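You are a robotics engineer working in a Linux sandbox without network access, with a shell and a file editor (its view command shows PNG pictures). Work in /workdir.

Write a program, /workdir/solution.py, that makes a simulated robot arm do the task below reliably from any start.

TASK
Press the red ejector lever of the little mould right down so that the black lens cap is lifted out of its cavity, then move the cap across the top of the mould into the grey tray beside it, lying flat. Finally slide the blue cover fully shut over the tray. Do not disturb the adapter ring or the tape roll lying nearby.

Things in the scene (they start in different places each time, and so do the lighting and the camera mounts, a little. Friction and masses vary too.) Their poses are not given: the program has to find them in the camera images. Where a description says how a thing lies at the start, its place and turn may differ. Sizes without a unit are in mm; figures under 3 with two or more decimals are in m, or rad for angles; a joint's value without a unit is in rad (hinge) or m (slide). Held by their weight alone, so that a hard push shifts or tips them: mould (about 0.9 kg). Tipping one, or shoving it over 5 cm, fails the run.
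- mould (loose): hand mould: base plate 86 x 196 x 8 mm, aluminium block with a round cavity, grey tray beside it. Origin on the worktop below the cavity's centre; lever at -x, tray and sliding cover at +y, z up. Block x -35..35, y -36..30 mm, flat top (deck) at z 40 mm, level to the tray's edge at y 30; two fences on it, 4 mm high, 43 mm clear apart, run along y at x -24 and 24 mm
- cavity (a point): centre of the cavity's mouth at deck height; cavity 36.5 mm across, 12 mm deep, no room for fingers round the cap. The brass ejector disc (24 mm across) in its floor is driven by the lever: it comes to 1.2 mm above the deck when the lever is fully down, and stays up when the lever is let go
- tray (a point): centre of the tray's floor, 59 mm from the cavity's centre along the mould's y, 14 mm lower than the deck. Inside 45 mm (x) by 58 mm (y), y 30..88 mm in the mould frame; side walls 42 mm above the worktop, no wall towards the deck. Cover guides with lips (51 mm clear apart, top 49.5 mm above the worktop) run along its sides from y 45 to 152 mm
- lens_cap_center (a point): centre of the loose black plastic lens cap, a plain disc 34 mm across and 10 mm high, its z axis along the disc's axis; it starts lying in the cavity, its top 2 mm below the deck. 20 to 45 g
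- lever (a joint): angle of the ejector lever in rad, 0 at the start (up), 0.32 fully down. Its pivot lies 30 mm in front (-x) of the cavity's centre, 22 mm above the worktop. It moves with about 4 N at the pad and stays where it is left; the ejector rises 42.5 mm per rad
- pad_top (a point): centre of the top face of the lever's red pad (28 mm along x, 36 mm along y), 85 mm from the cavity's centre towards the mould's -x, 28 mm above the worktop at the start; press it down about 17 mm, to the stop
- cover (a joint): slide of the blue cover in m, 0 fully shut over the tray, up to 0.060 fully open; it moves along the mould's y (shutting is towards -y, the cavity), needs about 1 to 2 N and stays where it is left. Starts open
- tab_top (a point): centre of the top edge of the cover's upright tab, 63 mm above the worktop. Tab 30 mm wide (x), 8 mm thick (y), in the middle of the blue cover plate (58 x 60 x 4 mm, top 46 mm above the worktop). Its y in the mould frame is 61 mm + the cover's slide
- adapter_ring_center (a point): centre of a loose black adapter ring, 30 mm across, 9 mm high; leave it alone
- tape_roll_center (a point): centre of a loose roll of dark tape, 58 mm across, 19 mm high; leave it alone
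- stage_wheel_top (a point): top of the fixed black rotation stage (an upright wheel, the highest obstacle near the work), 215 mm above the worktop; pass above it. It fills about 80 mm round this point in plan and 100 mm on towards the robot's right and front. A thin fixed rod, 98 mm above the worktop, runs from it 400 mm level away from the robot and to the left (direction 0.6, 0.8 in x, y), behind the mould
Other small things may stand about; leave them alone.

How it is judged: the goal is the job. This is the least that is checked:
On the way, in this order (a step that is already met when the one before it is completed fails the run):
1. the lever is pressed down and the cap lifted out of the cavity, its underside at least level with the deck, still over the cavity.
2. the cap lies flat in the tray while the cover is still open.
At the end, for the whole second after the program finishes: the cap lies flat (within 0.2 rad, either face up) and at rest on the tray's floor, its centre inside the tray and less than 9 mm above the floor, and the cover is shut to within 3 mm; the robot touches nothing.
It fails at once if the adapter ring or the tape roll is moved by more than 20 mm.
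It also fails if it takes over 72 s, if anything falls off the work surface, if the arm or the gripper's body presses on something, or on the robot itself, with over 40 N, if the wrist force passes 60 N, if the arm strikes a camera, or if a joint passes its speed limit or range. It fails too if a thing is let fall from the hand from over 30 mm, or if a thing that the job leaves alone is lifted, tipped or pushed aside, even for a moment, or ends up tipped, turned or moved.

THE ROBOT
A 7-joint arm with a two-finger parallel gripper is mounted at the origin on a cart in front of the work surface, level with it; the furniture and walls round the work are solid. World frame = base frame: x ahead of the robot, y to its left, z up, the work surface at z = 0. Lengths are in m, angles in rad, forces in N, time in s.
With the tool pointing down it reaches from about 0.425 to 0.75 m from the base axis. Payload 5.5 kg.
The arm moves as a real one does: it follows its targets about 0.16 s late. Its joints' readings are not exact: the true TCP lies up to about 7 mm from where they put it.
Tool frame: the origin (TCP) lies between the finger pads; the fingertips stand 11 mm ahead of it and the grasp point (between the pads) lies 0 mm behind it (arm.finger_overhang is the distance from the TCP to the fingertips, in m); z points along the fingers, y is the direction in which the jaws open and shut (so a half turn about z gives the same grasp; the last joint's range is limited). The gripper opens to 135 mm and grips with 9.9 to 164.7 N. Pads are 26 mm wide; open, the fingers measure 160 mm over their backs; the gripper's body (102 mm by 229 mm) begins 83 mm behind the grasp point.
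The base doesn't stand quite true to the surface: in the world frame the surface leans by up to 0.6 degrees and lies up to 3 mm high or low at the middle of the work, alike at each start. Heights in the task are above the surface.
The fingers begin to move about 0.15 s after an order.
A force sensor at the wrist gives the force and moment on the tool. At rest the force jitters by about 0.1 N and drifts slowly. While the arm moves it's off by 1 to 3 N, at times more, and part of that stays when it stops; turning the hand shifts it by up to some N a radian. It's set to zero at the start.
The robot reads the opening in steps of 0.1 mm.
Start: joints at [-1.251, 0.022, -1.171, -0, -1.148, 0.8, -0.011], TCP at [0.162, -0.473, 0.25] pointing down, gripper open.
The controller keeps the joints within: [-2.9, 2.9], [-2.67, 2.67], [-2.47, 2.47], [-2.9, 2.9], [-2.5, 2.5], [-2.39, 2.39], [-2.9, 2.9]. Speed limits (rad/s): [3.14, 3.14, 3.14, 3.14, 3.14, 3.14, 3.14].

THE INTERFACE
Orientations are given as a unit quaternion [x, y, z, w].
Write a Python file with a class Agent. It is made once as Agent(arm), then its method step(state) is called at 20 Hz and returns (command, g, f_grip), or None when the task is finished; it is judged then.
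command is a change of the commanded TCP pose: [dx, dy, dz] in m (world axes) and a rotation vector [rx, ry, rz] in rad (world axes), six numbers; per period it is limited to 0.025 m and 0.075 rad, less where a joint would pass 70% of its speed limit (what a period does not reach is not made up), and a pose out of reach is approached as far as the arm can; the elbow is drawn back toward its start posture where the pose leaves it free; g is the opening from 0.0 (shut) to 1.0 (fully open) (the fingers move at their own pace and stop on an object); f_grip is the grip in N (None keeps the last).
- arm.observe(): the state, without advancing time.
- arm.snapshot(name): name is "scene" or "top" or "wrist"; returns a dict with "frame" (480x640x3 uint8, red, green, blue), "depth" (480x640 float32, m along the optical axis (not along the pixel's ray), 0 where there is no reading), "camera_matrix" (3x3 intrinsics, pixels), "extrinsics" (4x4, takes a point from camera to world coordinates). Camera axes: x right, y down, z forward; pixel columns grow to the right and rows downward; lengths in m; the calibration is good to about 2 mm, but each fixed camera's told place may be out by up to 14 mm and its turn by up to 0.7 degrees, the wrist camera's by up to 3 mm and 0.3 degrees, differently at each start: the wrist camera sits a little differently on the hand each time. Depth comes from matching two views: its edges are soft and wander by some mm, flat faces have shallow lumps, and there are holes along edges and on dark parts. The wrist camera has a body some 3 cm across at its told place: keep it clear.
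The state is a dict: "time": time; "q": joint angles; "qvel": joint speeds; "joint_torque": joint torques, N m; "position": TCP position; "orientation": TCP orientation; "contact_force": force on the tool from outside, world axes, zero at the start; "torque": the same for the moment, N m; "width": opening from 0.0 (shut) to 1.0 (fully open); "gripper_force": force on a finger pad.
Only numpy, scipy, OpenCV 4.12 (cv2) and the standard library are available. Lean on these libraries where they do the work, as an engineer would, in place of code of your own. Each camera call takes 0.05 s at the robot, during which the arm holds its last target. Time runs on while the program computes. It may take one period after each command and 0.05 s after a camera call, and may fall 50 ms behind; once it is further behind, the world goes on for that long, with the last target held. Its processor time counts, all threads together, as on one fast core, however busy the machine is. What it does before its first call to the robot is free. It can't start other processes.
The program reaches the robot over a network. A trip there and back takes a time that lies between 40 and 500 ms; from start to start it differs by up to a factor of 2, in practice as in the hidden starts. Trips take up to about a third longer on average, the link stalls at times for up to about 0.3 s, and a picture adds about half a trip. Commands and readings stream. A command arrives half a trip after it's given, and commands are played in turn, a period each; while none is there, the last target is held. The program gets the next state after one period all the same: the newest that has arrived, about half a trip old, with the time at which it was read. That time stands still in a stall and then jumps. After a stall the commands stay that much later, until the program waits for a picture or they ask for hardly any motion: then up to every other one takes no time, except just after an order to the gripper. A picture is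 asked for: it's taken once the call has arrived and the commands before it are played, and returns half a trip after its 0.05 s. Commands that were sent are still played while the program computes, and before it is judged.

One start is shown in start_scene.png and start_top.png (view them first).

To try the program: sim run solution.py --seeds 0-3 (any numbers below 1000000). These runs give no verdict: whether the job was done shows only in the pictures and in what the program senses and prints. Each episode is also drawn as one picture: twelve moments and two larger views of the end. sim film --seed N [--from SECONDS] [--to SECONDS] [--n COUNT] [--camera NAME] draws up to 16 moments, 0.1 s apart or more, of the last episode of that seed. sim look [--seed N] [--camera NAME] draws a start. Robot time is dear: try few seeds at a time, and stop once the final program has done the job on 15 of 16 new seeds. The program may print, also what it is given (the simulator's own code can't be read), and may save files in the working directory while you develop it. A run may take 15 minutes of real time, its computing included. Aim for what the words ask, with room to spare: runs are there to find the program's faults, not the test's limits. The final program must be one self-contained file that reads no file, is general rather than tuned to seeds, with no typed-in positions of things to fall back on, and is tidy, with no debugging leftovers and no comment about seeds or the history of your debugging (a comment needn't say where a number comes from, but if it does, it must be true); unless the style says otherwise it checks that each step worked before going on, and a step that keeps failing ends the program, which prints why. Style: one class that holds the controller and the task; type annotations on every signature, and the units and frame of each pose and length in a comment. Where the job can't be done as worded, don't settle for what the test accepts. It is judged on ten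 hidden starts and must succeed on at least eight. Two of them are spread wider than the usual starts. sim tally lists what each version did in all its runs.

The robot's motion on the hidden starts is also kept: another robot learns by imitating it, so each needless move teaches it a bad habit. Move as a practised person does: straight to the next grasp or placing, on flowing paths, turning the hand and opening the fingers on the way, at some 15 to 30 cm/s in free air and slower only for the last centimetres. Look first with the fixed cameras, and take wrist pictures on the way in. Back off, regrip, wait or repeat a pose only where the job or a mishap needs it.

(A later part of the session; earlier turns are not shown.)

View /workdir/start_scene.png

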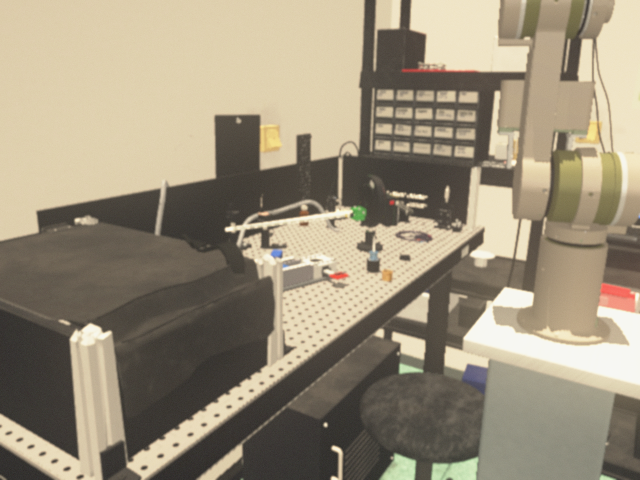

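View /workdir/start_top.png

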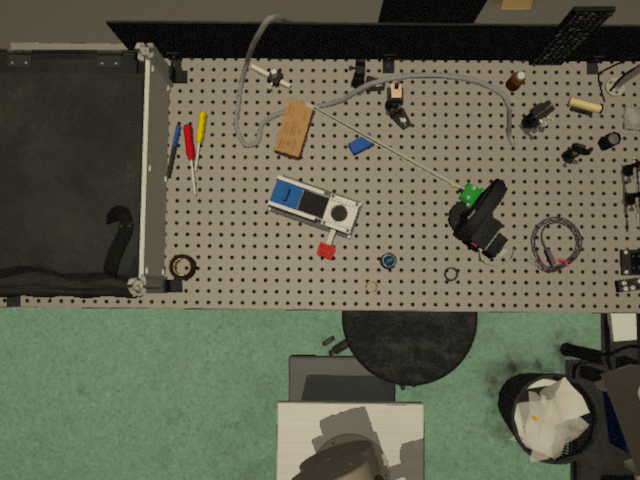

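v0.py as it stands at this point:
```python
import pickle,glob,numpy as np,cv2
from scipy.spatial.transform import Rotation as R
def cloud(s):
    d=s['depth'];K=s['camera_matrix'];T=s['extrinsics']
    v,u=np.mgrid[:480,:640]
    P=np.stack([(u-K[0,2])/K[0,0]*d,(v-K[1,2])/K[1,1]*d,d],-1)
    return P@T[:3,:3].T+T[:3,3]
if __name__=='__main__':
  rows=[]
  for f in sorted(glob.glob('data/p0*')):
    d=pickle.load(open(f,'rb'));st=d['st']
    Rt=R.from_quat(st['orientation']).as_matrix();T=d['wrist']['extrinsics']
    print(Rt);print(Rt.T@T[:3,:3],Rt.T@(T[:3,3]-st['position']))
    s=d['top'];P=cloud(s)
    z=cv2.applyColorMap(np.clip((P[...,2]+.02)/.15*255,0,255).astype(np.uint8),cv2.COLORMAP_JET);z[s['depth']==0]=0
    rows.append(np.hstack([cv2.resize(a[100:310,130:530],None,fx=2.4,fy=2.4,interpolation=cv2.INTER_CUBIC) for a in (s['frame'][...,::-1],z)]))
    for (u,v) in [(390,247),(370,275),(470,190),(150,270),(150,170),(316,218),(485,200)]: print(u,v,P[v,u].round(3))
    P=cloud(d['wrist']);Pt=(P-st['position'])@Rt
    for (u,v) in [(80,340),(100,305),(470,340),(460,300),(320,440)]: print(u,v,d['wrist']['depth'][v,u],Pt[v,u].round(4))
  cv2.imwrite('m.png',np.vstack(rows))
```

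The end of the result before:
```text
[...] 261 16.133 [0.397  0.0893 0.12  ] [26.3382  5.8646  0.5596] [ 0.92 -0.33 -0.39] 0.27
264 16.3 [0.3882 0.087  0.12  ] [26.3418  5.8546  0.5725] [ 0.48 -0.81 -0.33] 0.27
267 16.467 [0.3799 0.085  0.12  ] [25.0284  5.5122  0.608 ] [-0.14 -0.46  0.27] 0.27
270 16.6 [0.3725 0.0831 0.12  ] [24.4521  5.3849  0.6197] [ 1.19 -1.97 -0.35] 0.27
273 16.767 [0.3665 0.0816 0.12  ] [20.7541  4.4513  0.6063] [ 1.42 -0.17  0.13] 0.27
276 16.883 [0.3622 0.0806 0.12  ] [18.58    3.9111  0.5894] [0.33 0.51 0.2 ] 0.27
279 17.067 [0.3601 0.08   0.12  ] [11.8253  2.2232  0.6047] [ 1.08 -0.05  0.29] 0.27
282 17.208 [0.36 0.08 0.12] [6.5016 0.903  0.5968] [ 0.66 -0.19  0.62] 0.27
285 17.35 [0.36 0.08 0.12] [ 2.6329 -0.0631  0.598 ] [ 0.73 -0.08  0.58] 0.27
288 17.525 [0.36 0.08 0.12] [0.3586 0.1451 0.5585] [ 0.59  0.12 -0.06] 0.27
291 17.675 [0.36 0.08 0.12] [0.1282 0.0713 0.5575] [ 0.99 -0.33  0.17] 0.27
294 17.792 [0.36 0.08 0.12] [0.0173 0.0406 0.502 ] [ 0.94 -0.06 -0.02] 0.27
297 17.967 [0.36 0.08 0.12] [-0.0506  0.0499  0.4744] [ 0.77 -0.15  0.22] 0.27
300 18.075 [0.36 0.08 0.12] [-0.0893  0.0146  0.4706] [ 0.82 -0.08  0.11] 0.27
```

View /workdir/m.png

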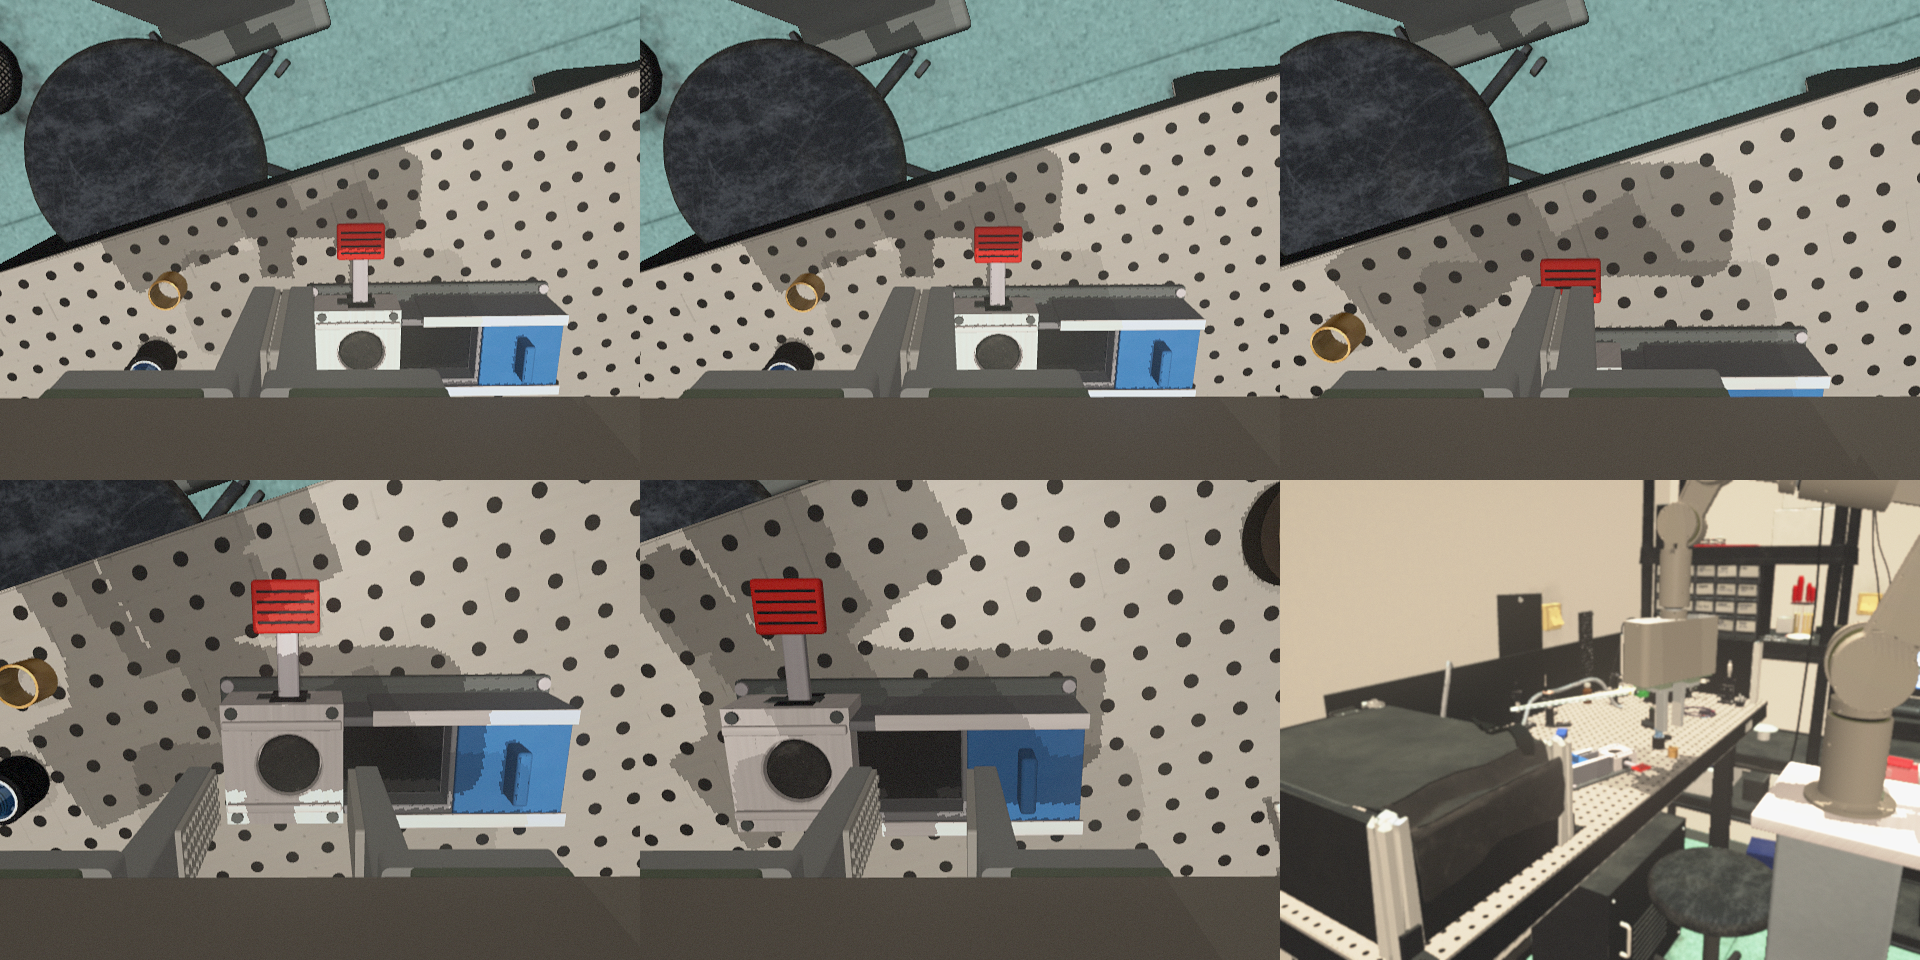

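```bash
cd /workdir; cat > v2.py <<'E'
import pickle,glob,numpy as np,cv2
from v0 import cloud
from scipy.spatial.transform import Rotation as R
np.set_printoptions(precision=4,suppress=True,linewidth=200)
log,pics=pickle.load(open(sorted(glob.glob('data/p1*'))[-1],'rb'))
out=[]
for k,(x0,y0) in ((5,(130,190)),(3,(200,210))):
    p=pics[k]
    a=cv2.resize(p['frame'][y0:y0+220,x0:x0+320,::-1],None,fx=3,fy=3,interpolation=cv2.INTER_CUBIC)
    P=cloud(p);z=cv2.applyColorMap(np.clip((P[...,2]+.01)/.08*255,0,255).astype(np.uint8),cv2.COLORMAP_JET);z[p['depth']==0]=0
    out.append(np.hstack([a,cv2.resize(z[y0:y0+220,x0:x0+320],None,fx=3,fy=3,interpolation=cv2.INTER_NEAREST)]))
cv2.imwrite('m.png',np.vstack(out))
p=pics[5]
cv2.imwrite('m2.png',cv2.resize(p['frame'][270:410,110:430,::-1],None,fx=6,fy=6,interpolation=cv2.INTER_CUBIC))
ims=[pickle.load(open(f,'rb'))['wrist']['frame'][260:440,:,::-1] for f in sorted(glob.glob('data/p0*'))]+[pics[0]['frame'][260:440,:,::-1]]
cv2.imwrite('m3.png',cv2.resize(np.vstack(ims),None,fx=2.5,fy=2.5,interpolation=cv2.INTER_CUBIC))
E
python3 v2.py
```

View /workdir/m.png

View /workdir/m2.png

View /workdir/m3.png

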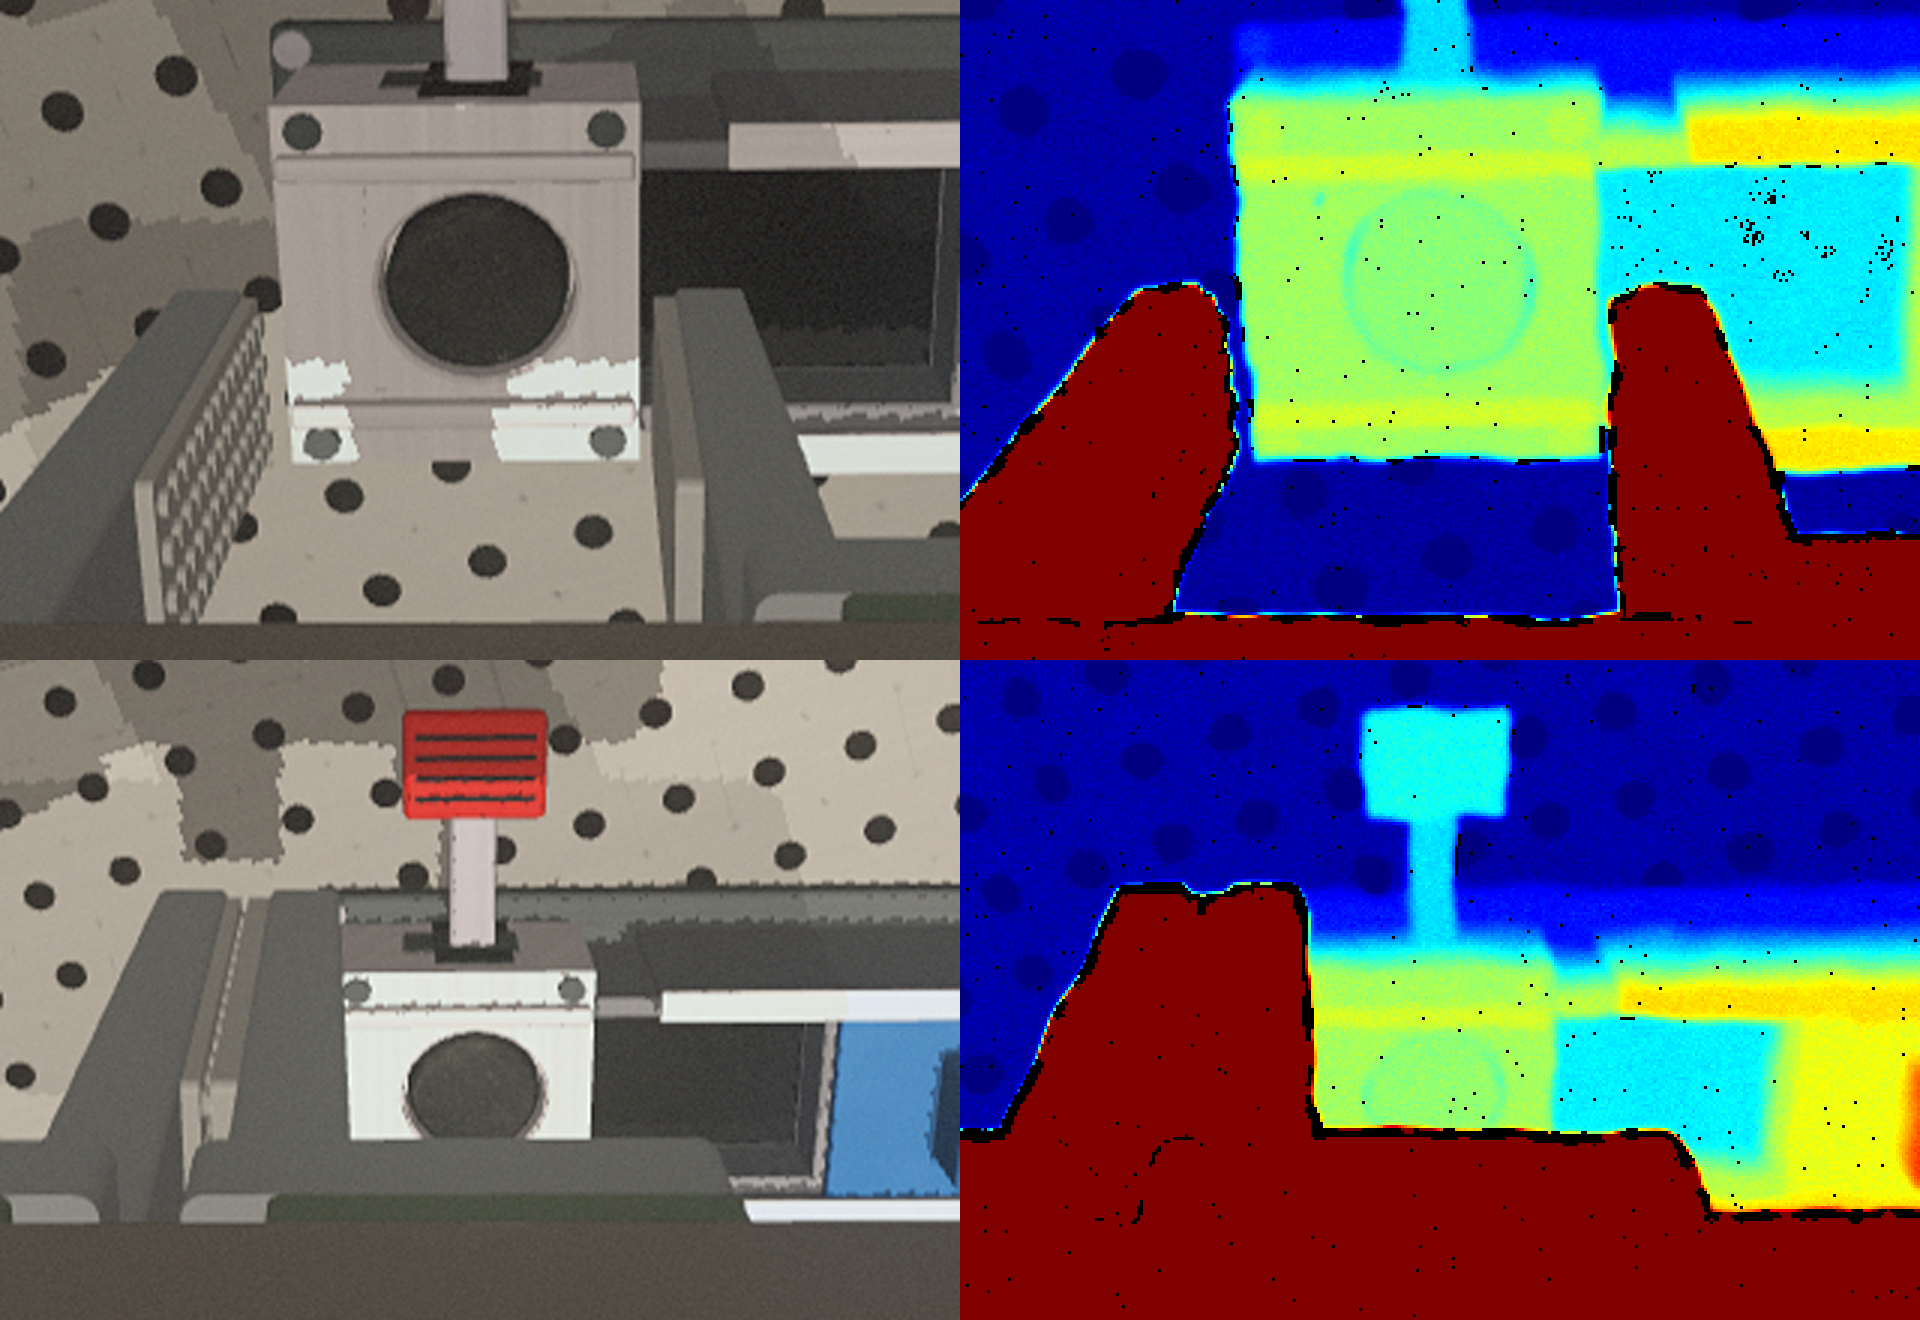

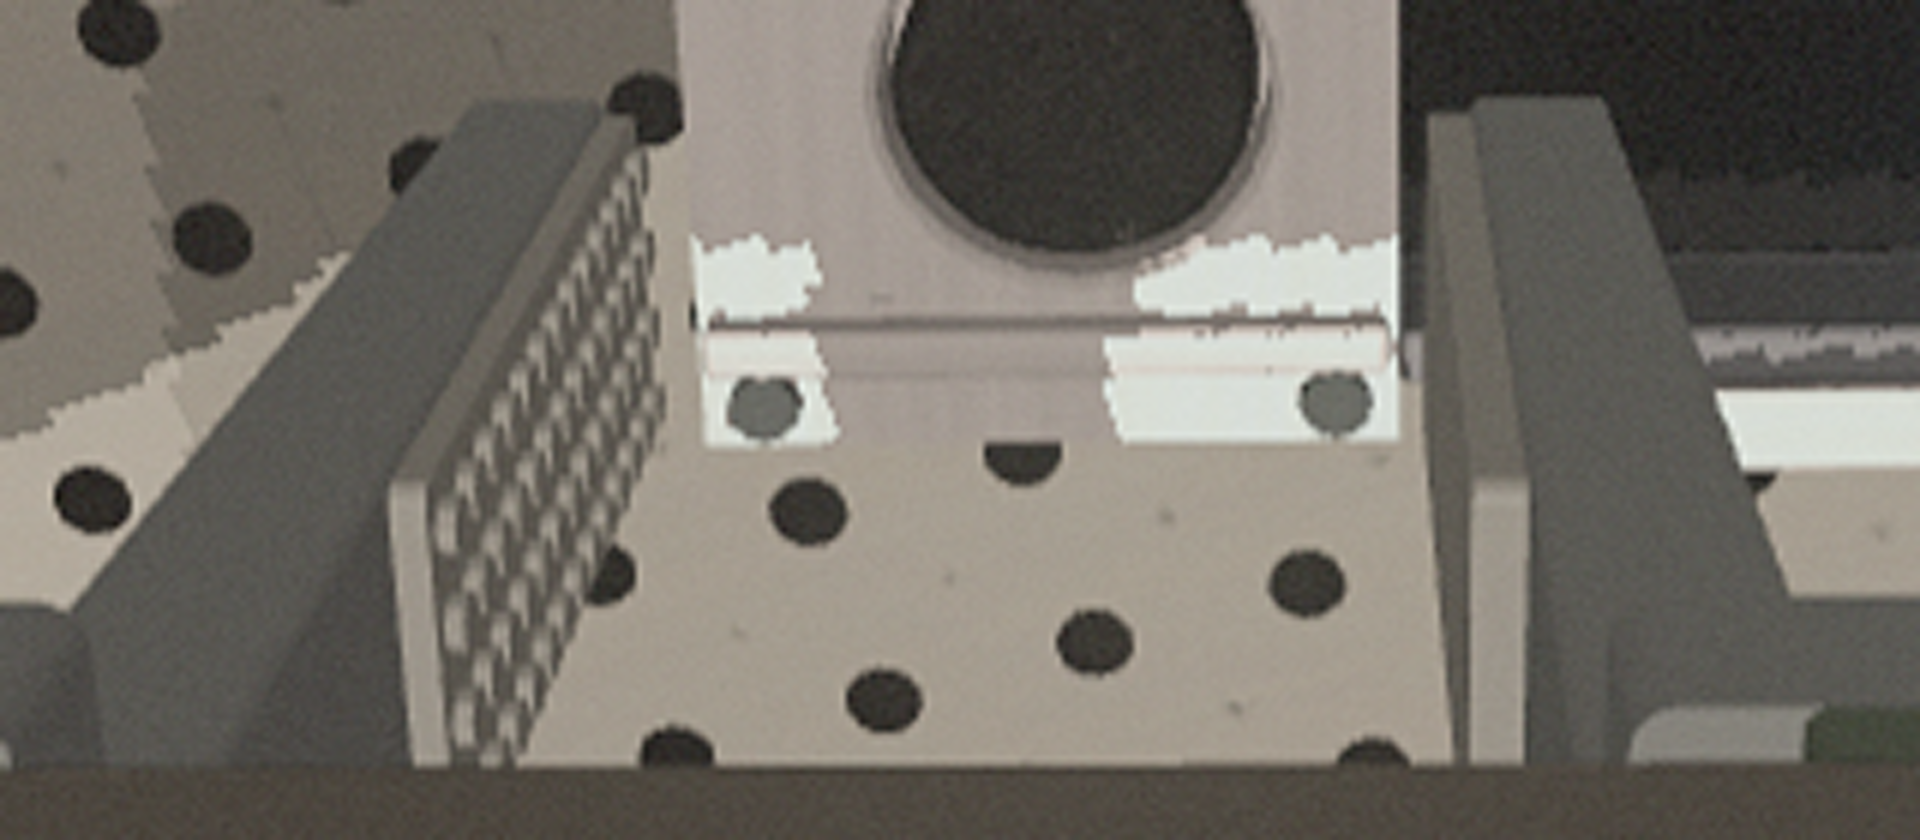

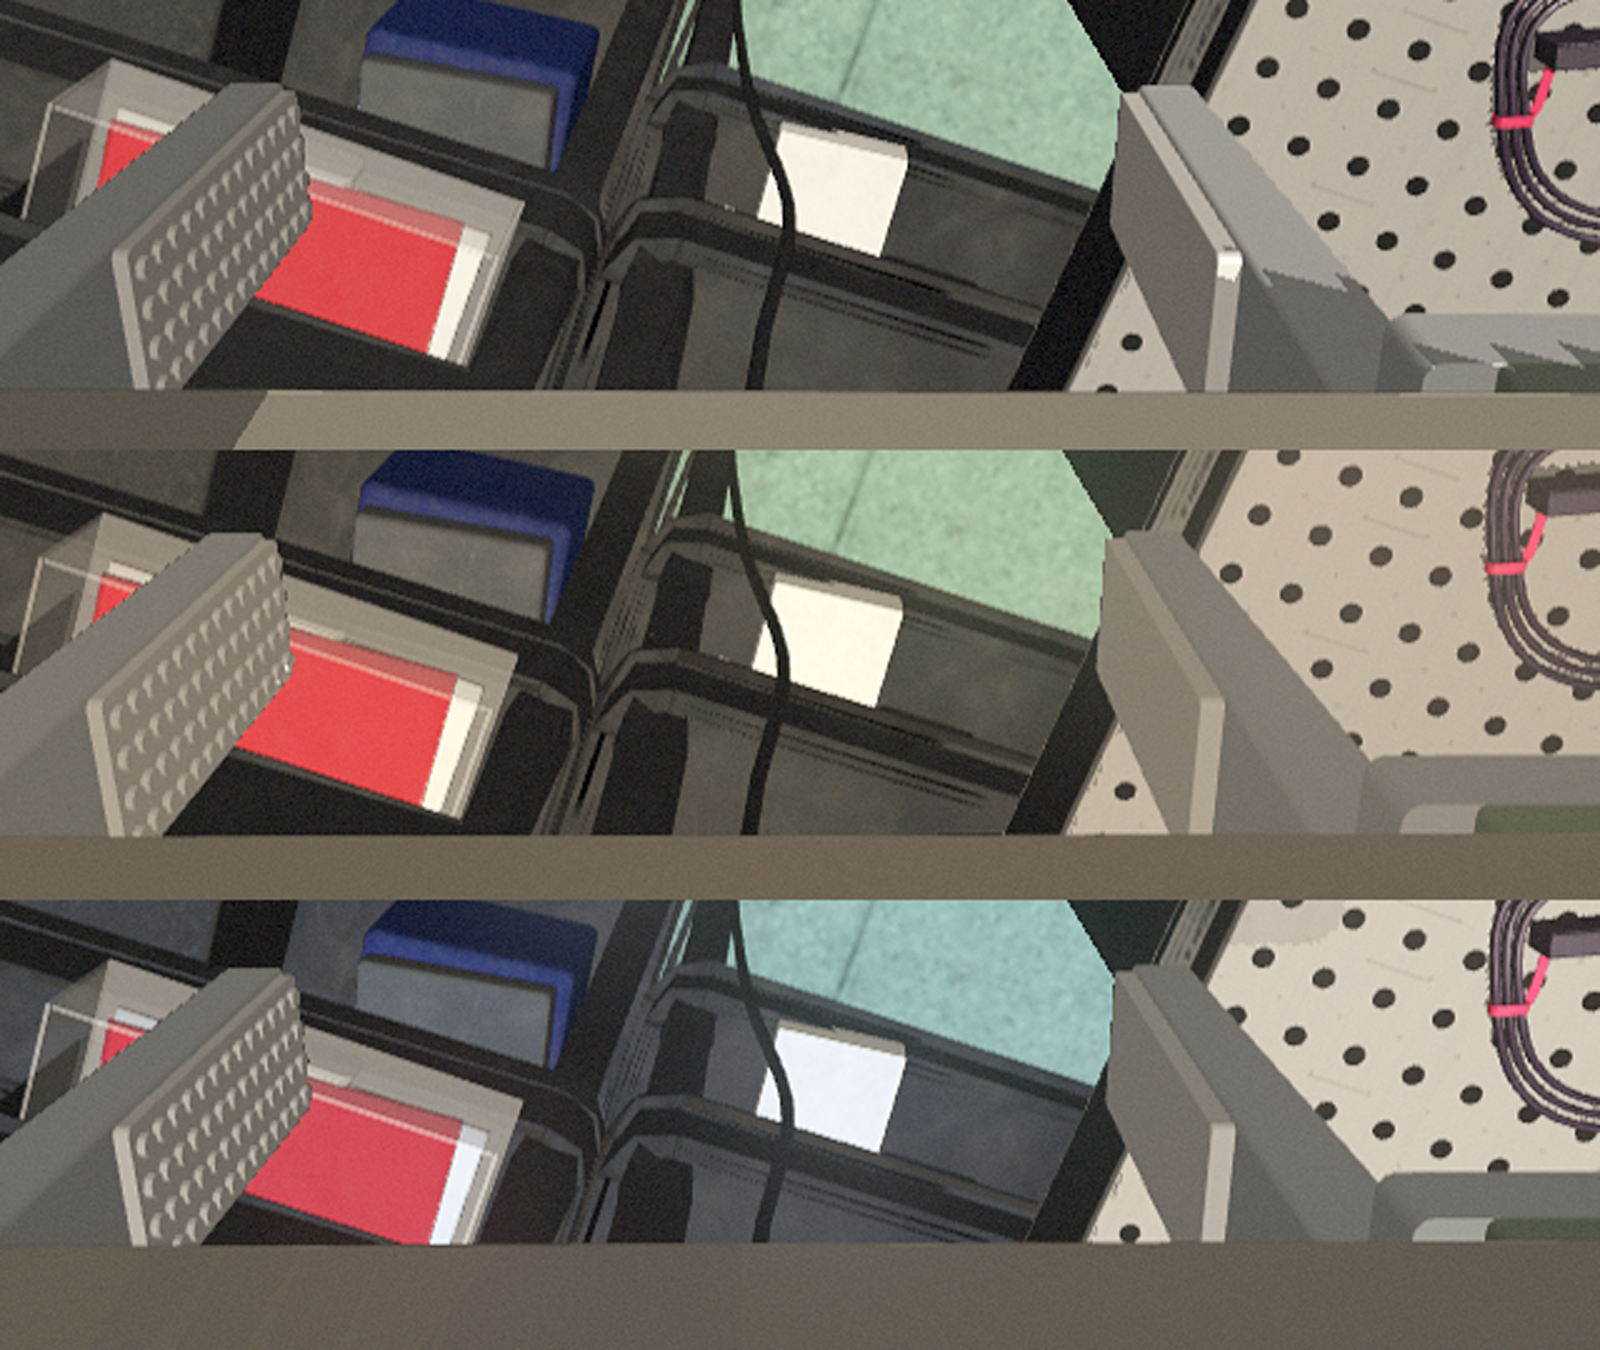

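```bash
cd /workdir; cat > v3.py <<'E'
import pickle,glob,numpy as np,cv2
from v0 import cloud
from scipy.spatial.transform import Rotation as R
from scipy.optimize import least_squares
from scipy.ndimage import map_coordinates
np.set_printoptions(precision=3,suppress=True,linewidth=200)
log,pics=pickle.load(open(sorted(glob.glob('data/p1*'))[-1],'rb'))
def plane(p):
    P=cloud(p)[::4,::4][p['depth'][::4,::4]>0]
    P=P[abs(P[:,2])<.02]
    c=np.array([0,0,np.median(P[:,2])]);A=np.c_[P[:,:2],np.ones(len(P))]
    for t in (.006,.003,.002,.0015):
        k=abs(A@c-P[:,2])<t;c=np.linalg.lstsq(A[k],P[k,2],rcond=None)[0]
    return c,(A@c-P[:,2])[k].std()
def proj(p,X):
    T=np.linalg.inv(p['extrinsics']);c=X@T[:3,:3].T+T[:3,3];c=c@p['camera_matrix'].T;return c[...,:2]/c[...,2:]
out=[]
for i in (2,3,4,5,6):
    p=pics[i];c,s=plane(p);print(i,np.degrees(c[:2]),(c@[.48,.1,1])*1e3,s*1e3)
    if i not in (5,6):continue
    n=np.array([-c[0],-c[1],1]);n/=np.linalg.norm(n)
    yaw=-.318;ex=np.array([np.cos(yaw),np.sin(yaw),0]);ex-=n*(n@ex);ey=np.cross(n,ex)
    o=np.array([.4775,.0975,0]);o[2]=c@[o[0],o[1],1]
    M=np.c_[ex,ey,n]
    row=[]
    for z in (40,49.5):
        gx,gy=np.mgrid[-110:50:.25,-60:170:.25]
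        X=o+np.stack([gx,gy,gx*0+z],-1)/1e3@M.T
        uv=proj(p,X).astype(np.float32)
        im=cv2.remap(p['frame'][...,::-1].copy(),uv[...,0],uv[...,1],cv2.INTER_CUBIC)
        for x in range(-110,50,10): cv2.line(im,(0,(x+110)*4),(2000,(x+110)*4),(0,255,0) if x==0 else (0,140,140),1)
        for y in range(-60,170,10): cv2.line(im,((y+60)*4,0),((y+60)*4,2000),(0,255,0) if y==0 else (0,140,140),1)
        row.append(im)
    out.append(np.hstack(row))
    Q=(cloud(p)-o)@M*1e3
    for nm,(x0,x1,y0,y1) in dict(deck=(-18,18,-32,-23),cap=(-8,8,-8,8),pad=(-93,-77,-12,12),tray=(-12,0,45,75),cover=(-20,20,135,145),lip=(-33,-28,60,140),arm=(-65,-45,-2,2)).items():
        k=(Q[...,0]>x0)&(Q[...,0]<x1)&(Q[...,1]>y0)&(Q[...,1]<y1)&(Q[...,2]<70)&(Q[...,2]>20)&(p['depth']>0)
        print('  ',nm,k.sum(),np.median(Q[k][:,2]).round(2),Q[k][:,2].std().round(2))
cv2.imwrite('m.png',np.vstack(out))
E
python3 v3.py
```

View /workdir/m.png

```text
2 [-0.077 -0.057] -6.94123621406175 0.6930558966737
3 [-0.076 -0.044] -6.94010657642549 0.6929731005421312
4 [-0.063 -0.065] -6.938849611122894 0.6518335481751141
5 [-0.084 -0.049] -7.349225374811424 0.6626558992934707
   deck 1030 40.17 1.53
   cap 771 38.34 0.9
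   pad 860 27.92 1.52
   tray 688 26.33 2.56
   cover 1252 46.05 1.07
   lip 0 nan nan
   arm 191 25.11 2.29
6 [-0.075 -0.073] -7.228937440740334 0.6512322867589326
   deck 1114 40.22 1.51
   cap 808 38.47 0.88
   pad 971 27.89 1.44
   tray 698 26.37 2.52
   cover 1344 45.95 1.09
   lip 0 nan nan
   arm 278 25.01 1.95
numpy/_core/fromnumeric.py:3860: RuntimeWarning: Mean of empty slice.
  return _methods._mean(a, axis=axis, dtype=dtype,
numpy/_core/_methods.py:144: RuntimeWarning: invalid value encountered in scalar divide
  ret = ret.dtype.type(ret / rcount)
numpy/_core/_methods.py:222: RuntimeWarning: Degrees of freedom <= 0 for slice
  ret = _var(a, axis=axis, dtype=dtype, out=out, ddof=ddof,
numpy/_core/_methods.py:180: RuntimeWarning: invalid value encountered in divide
  arrmean = um.true_divide(arrmean, div, out=arrmean,
numpy/_core/_methods.py:214: RuntimeWarning: invalid value encountered in scalar divide
  ret = ret.dtype.type(ret / rcount)
```

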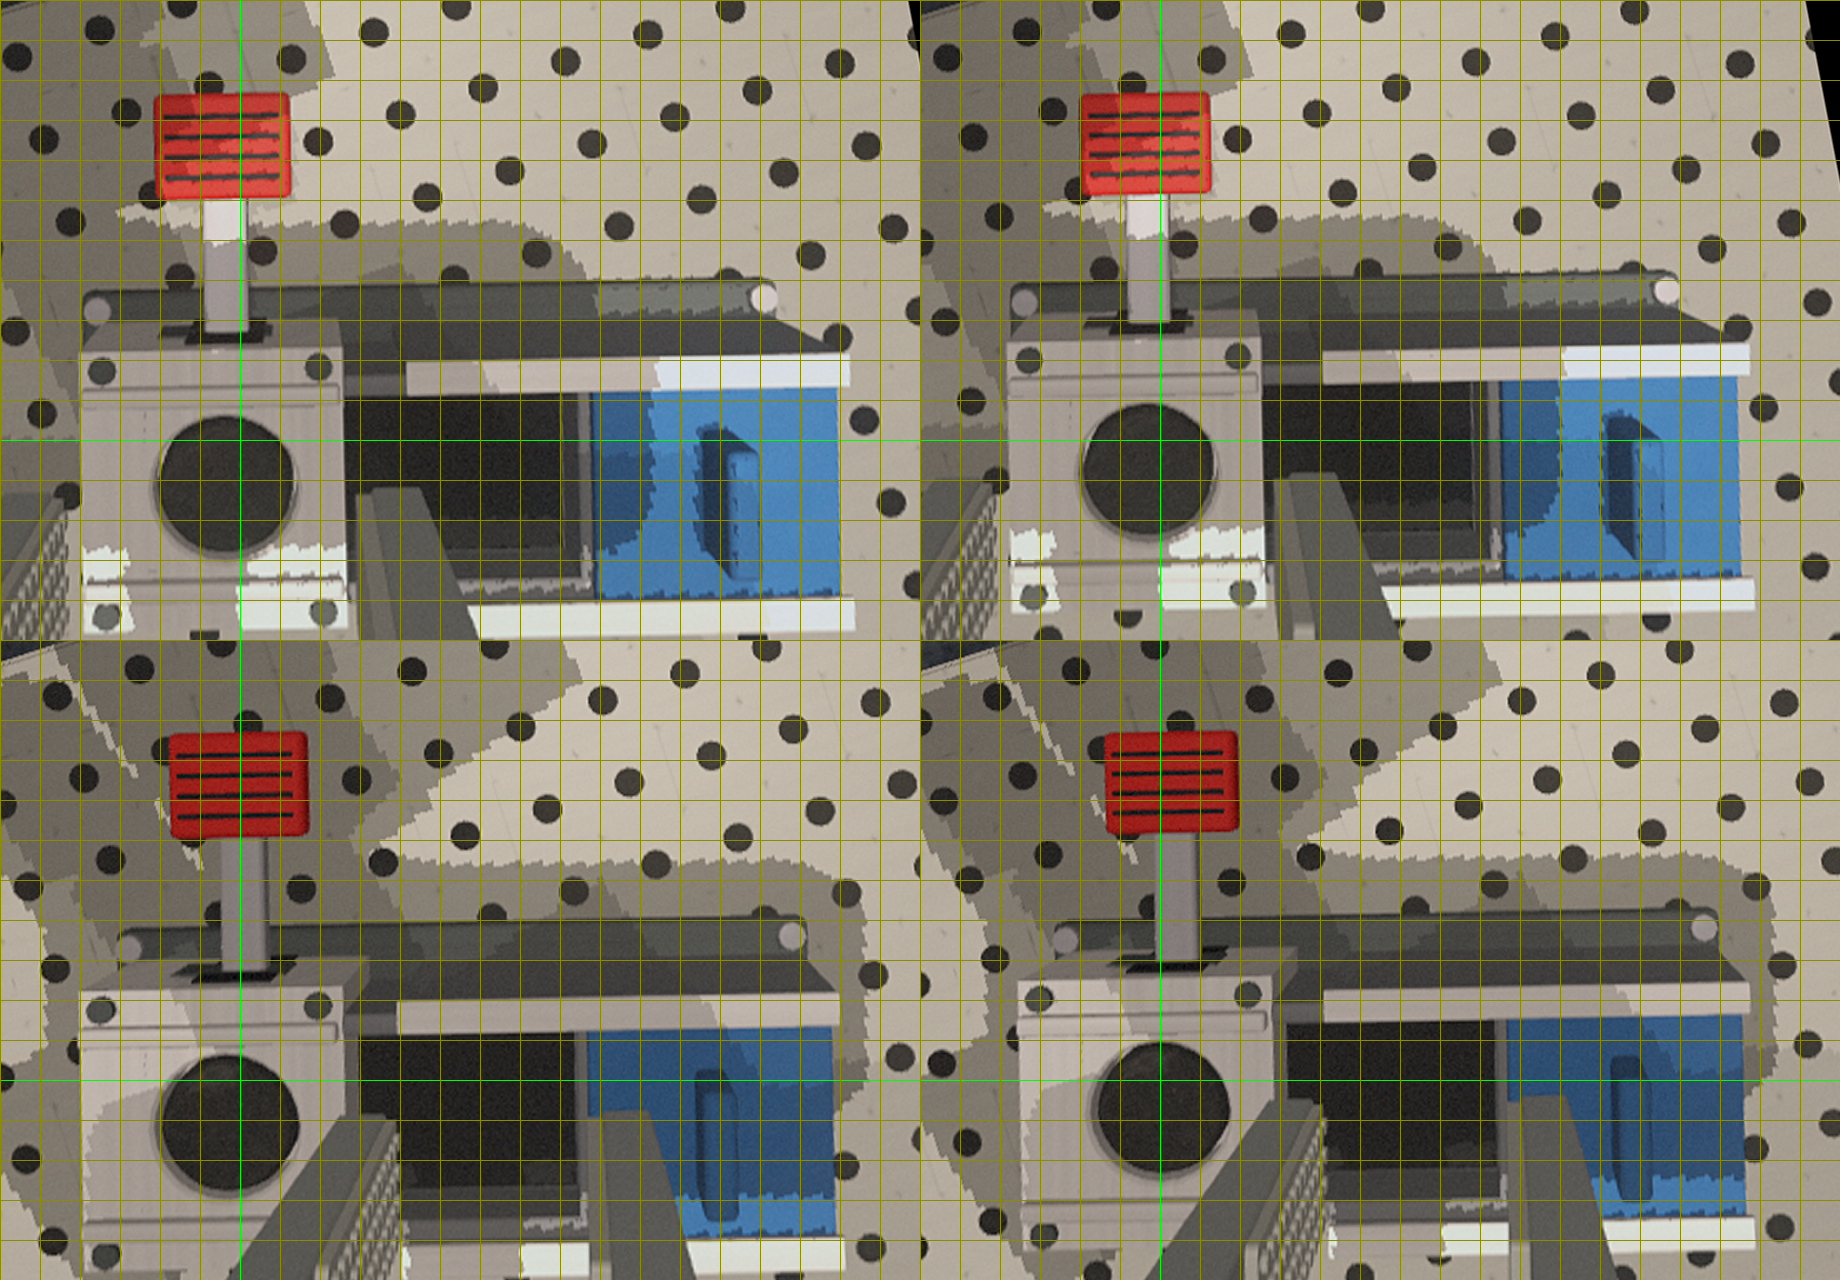

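```bash
cd /workdir; cat > v4.py <<'E'
import pickle,glob,numpy as np,cv2
from v0 import cloud
from scipy.spatial.transform import Rotation as R
np.set_printoptions(precision=2,suppress=True,linewidth=200)
log,pics=pickle.load(open(sorted(glob.glob('data/p1*'))[-1],'rb'))
S=[]
for f in sorted(glob.glob('data/p0*')):
    d=pickle.load(open(f,'rb'));d['wrist']['st']=d['st'];S.append(d['wrist'])
S+=[pics[0],pics[3],pics[5]]
rows=[]
for s in S:
    st=s['st'];Rt=R.from_quat(st['orientation']).as_matrix()
    Q=(cloud(s)-st['position'])@Rt*1e3
    Q=Q[(s['depth']>0)&(s['depth']<.225)]
    im=np.zeros((420,1500,3),np.uint8)
    def put(u,v,c):
        k=(u>=0)&(u<1500)&(v>=0)&(v<420);im[v[k].astype(int),u[k].astype(int)]=c[k]
    for g in range(-120,30,10): cv2.line(im,(0,int((g+120)*3)),(1500,int((g+120)*3)),(60,60,60))
    for g in range(-20,50,10): cv2.line(im,(900+g*6,0),(900+g*6,420),(60,60,60) if g else (0,90,0))
    col=lambda a:cv2.applyColorMap(np.clip(a*255,0,255).astype(np.uint8)[:,None],cv2.COLORMAP_JET)[:,0]
    put((Q[:,1]+110)*3,(Q[:,2]+120)*3,col((Q[:,0]+15)/50))
    put(900+Q[:,0]*6,(Q[:,2]+120)*3,col((Q[:,1]+100)/200))
    rows.append(im)
cv2.imwrite('m.png',np.vstack(rows))
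E
python3 v4.py
```

View /workdir/m.png

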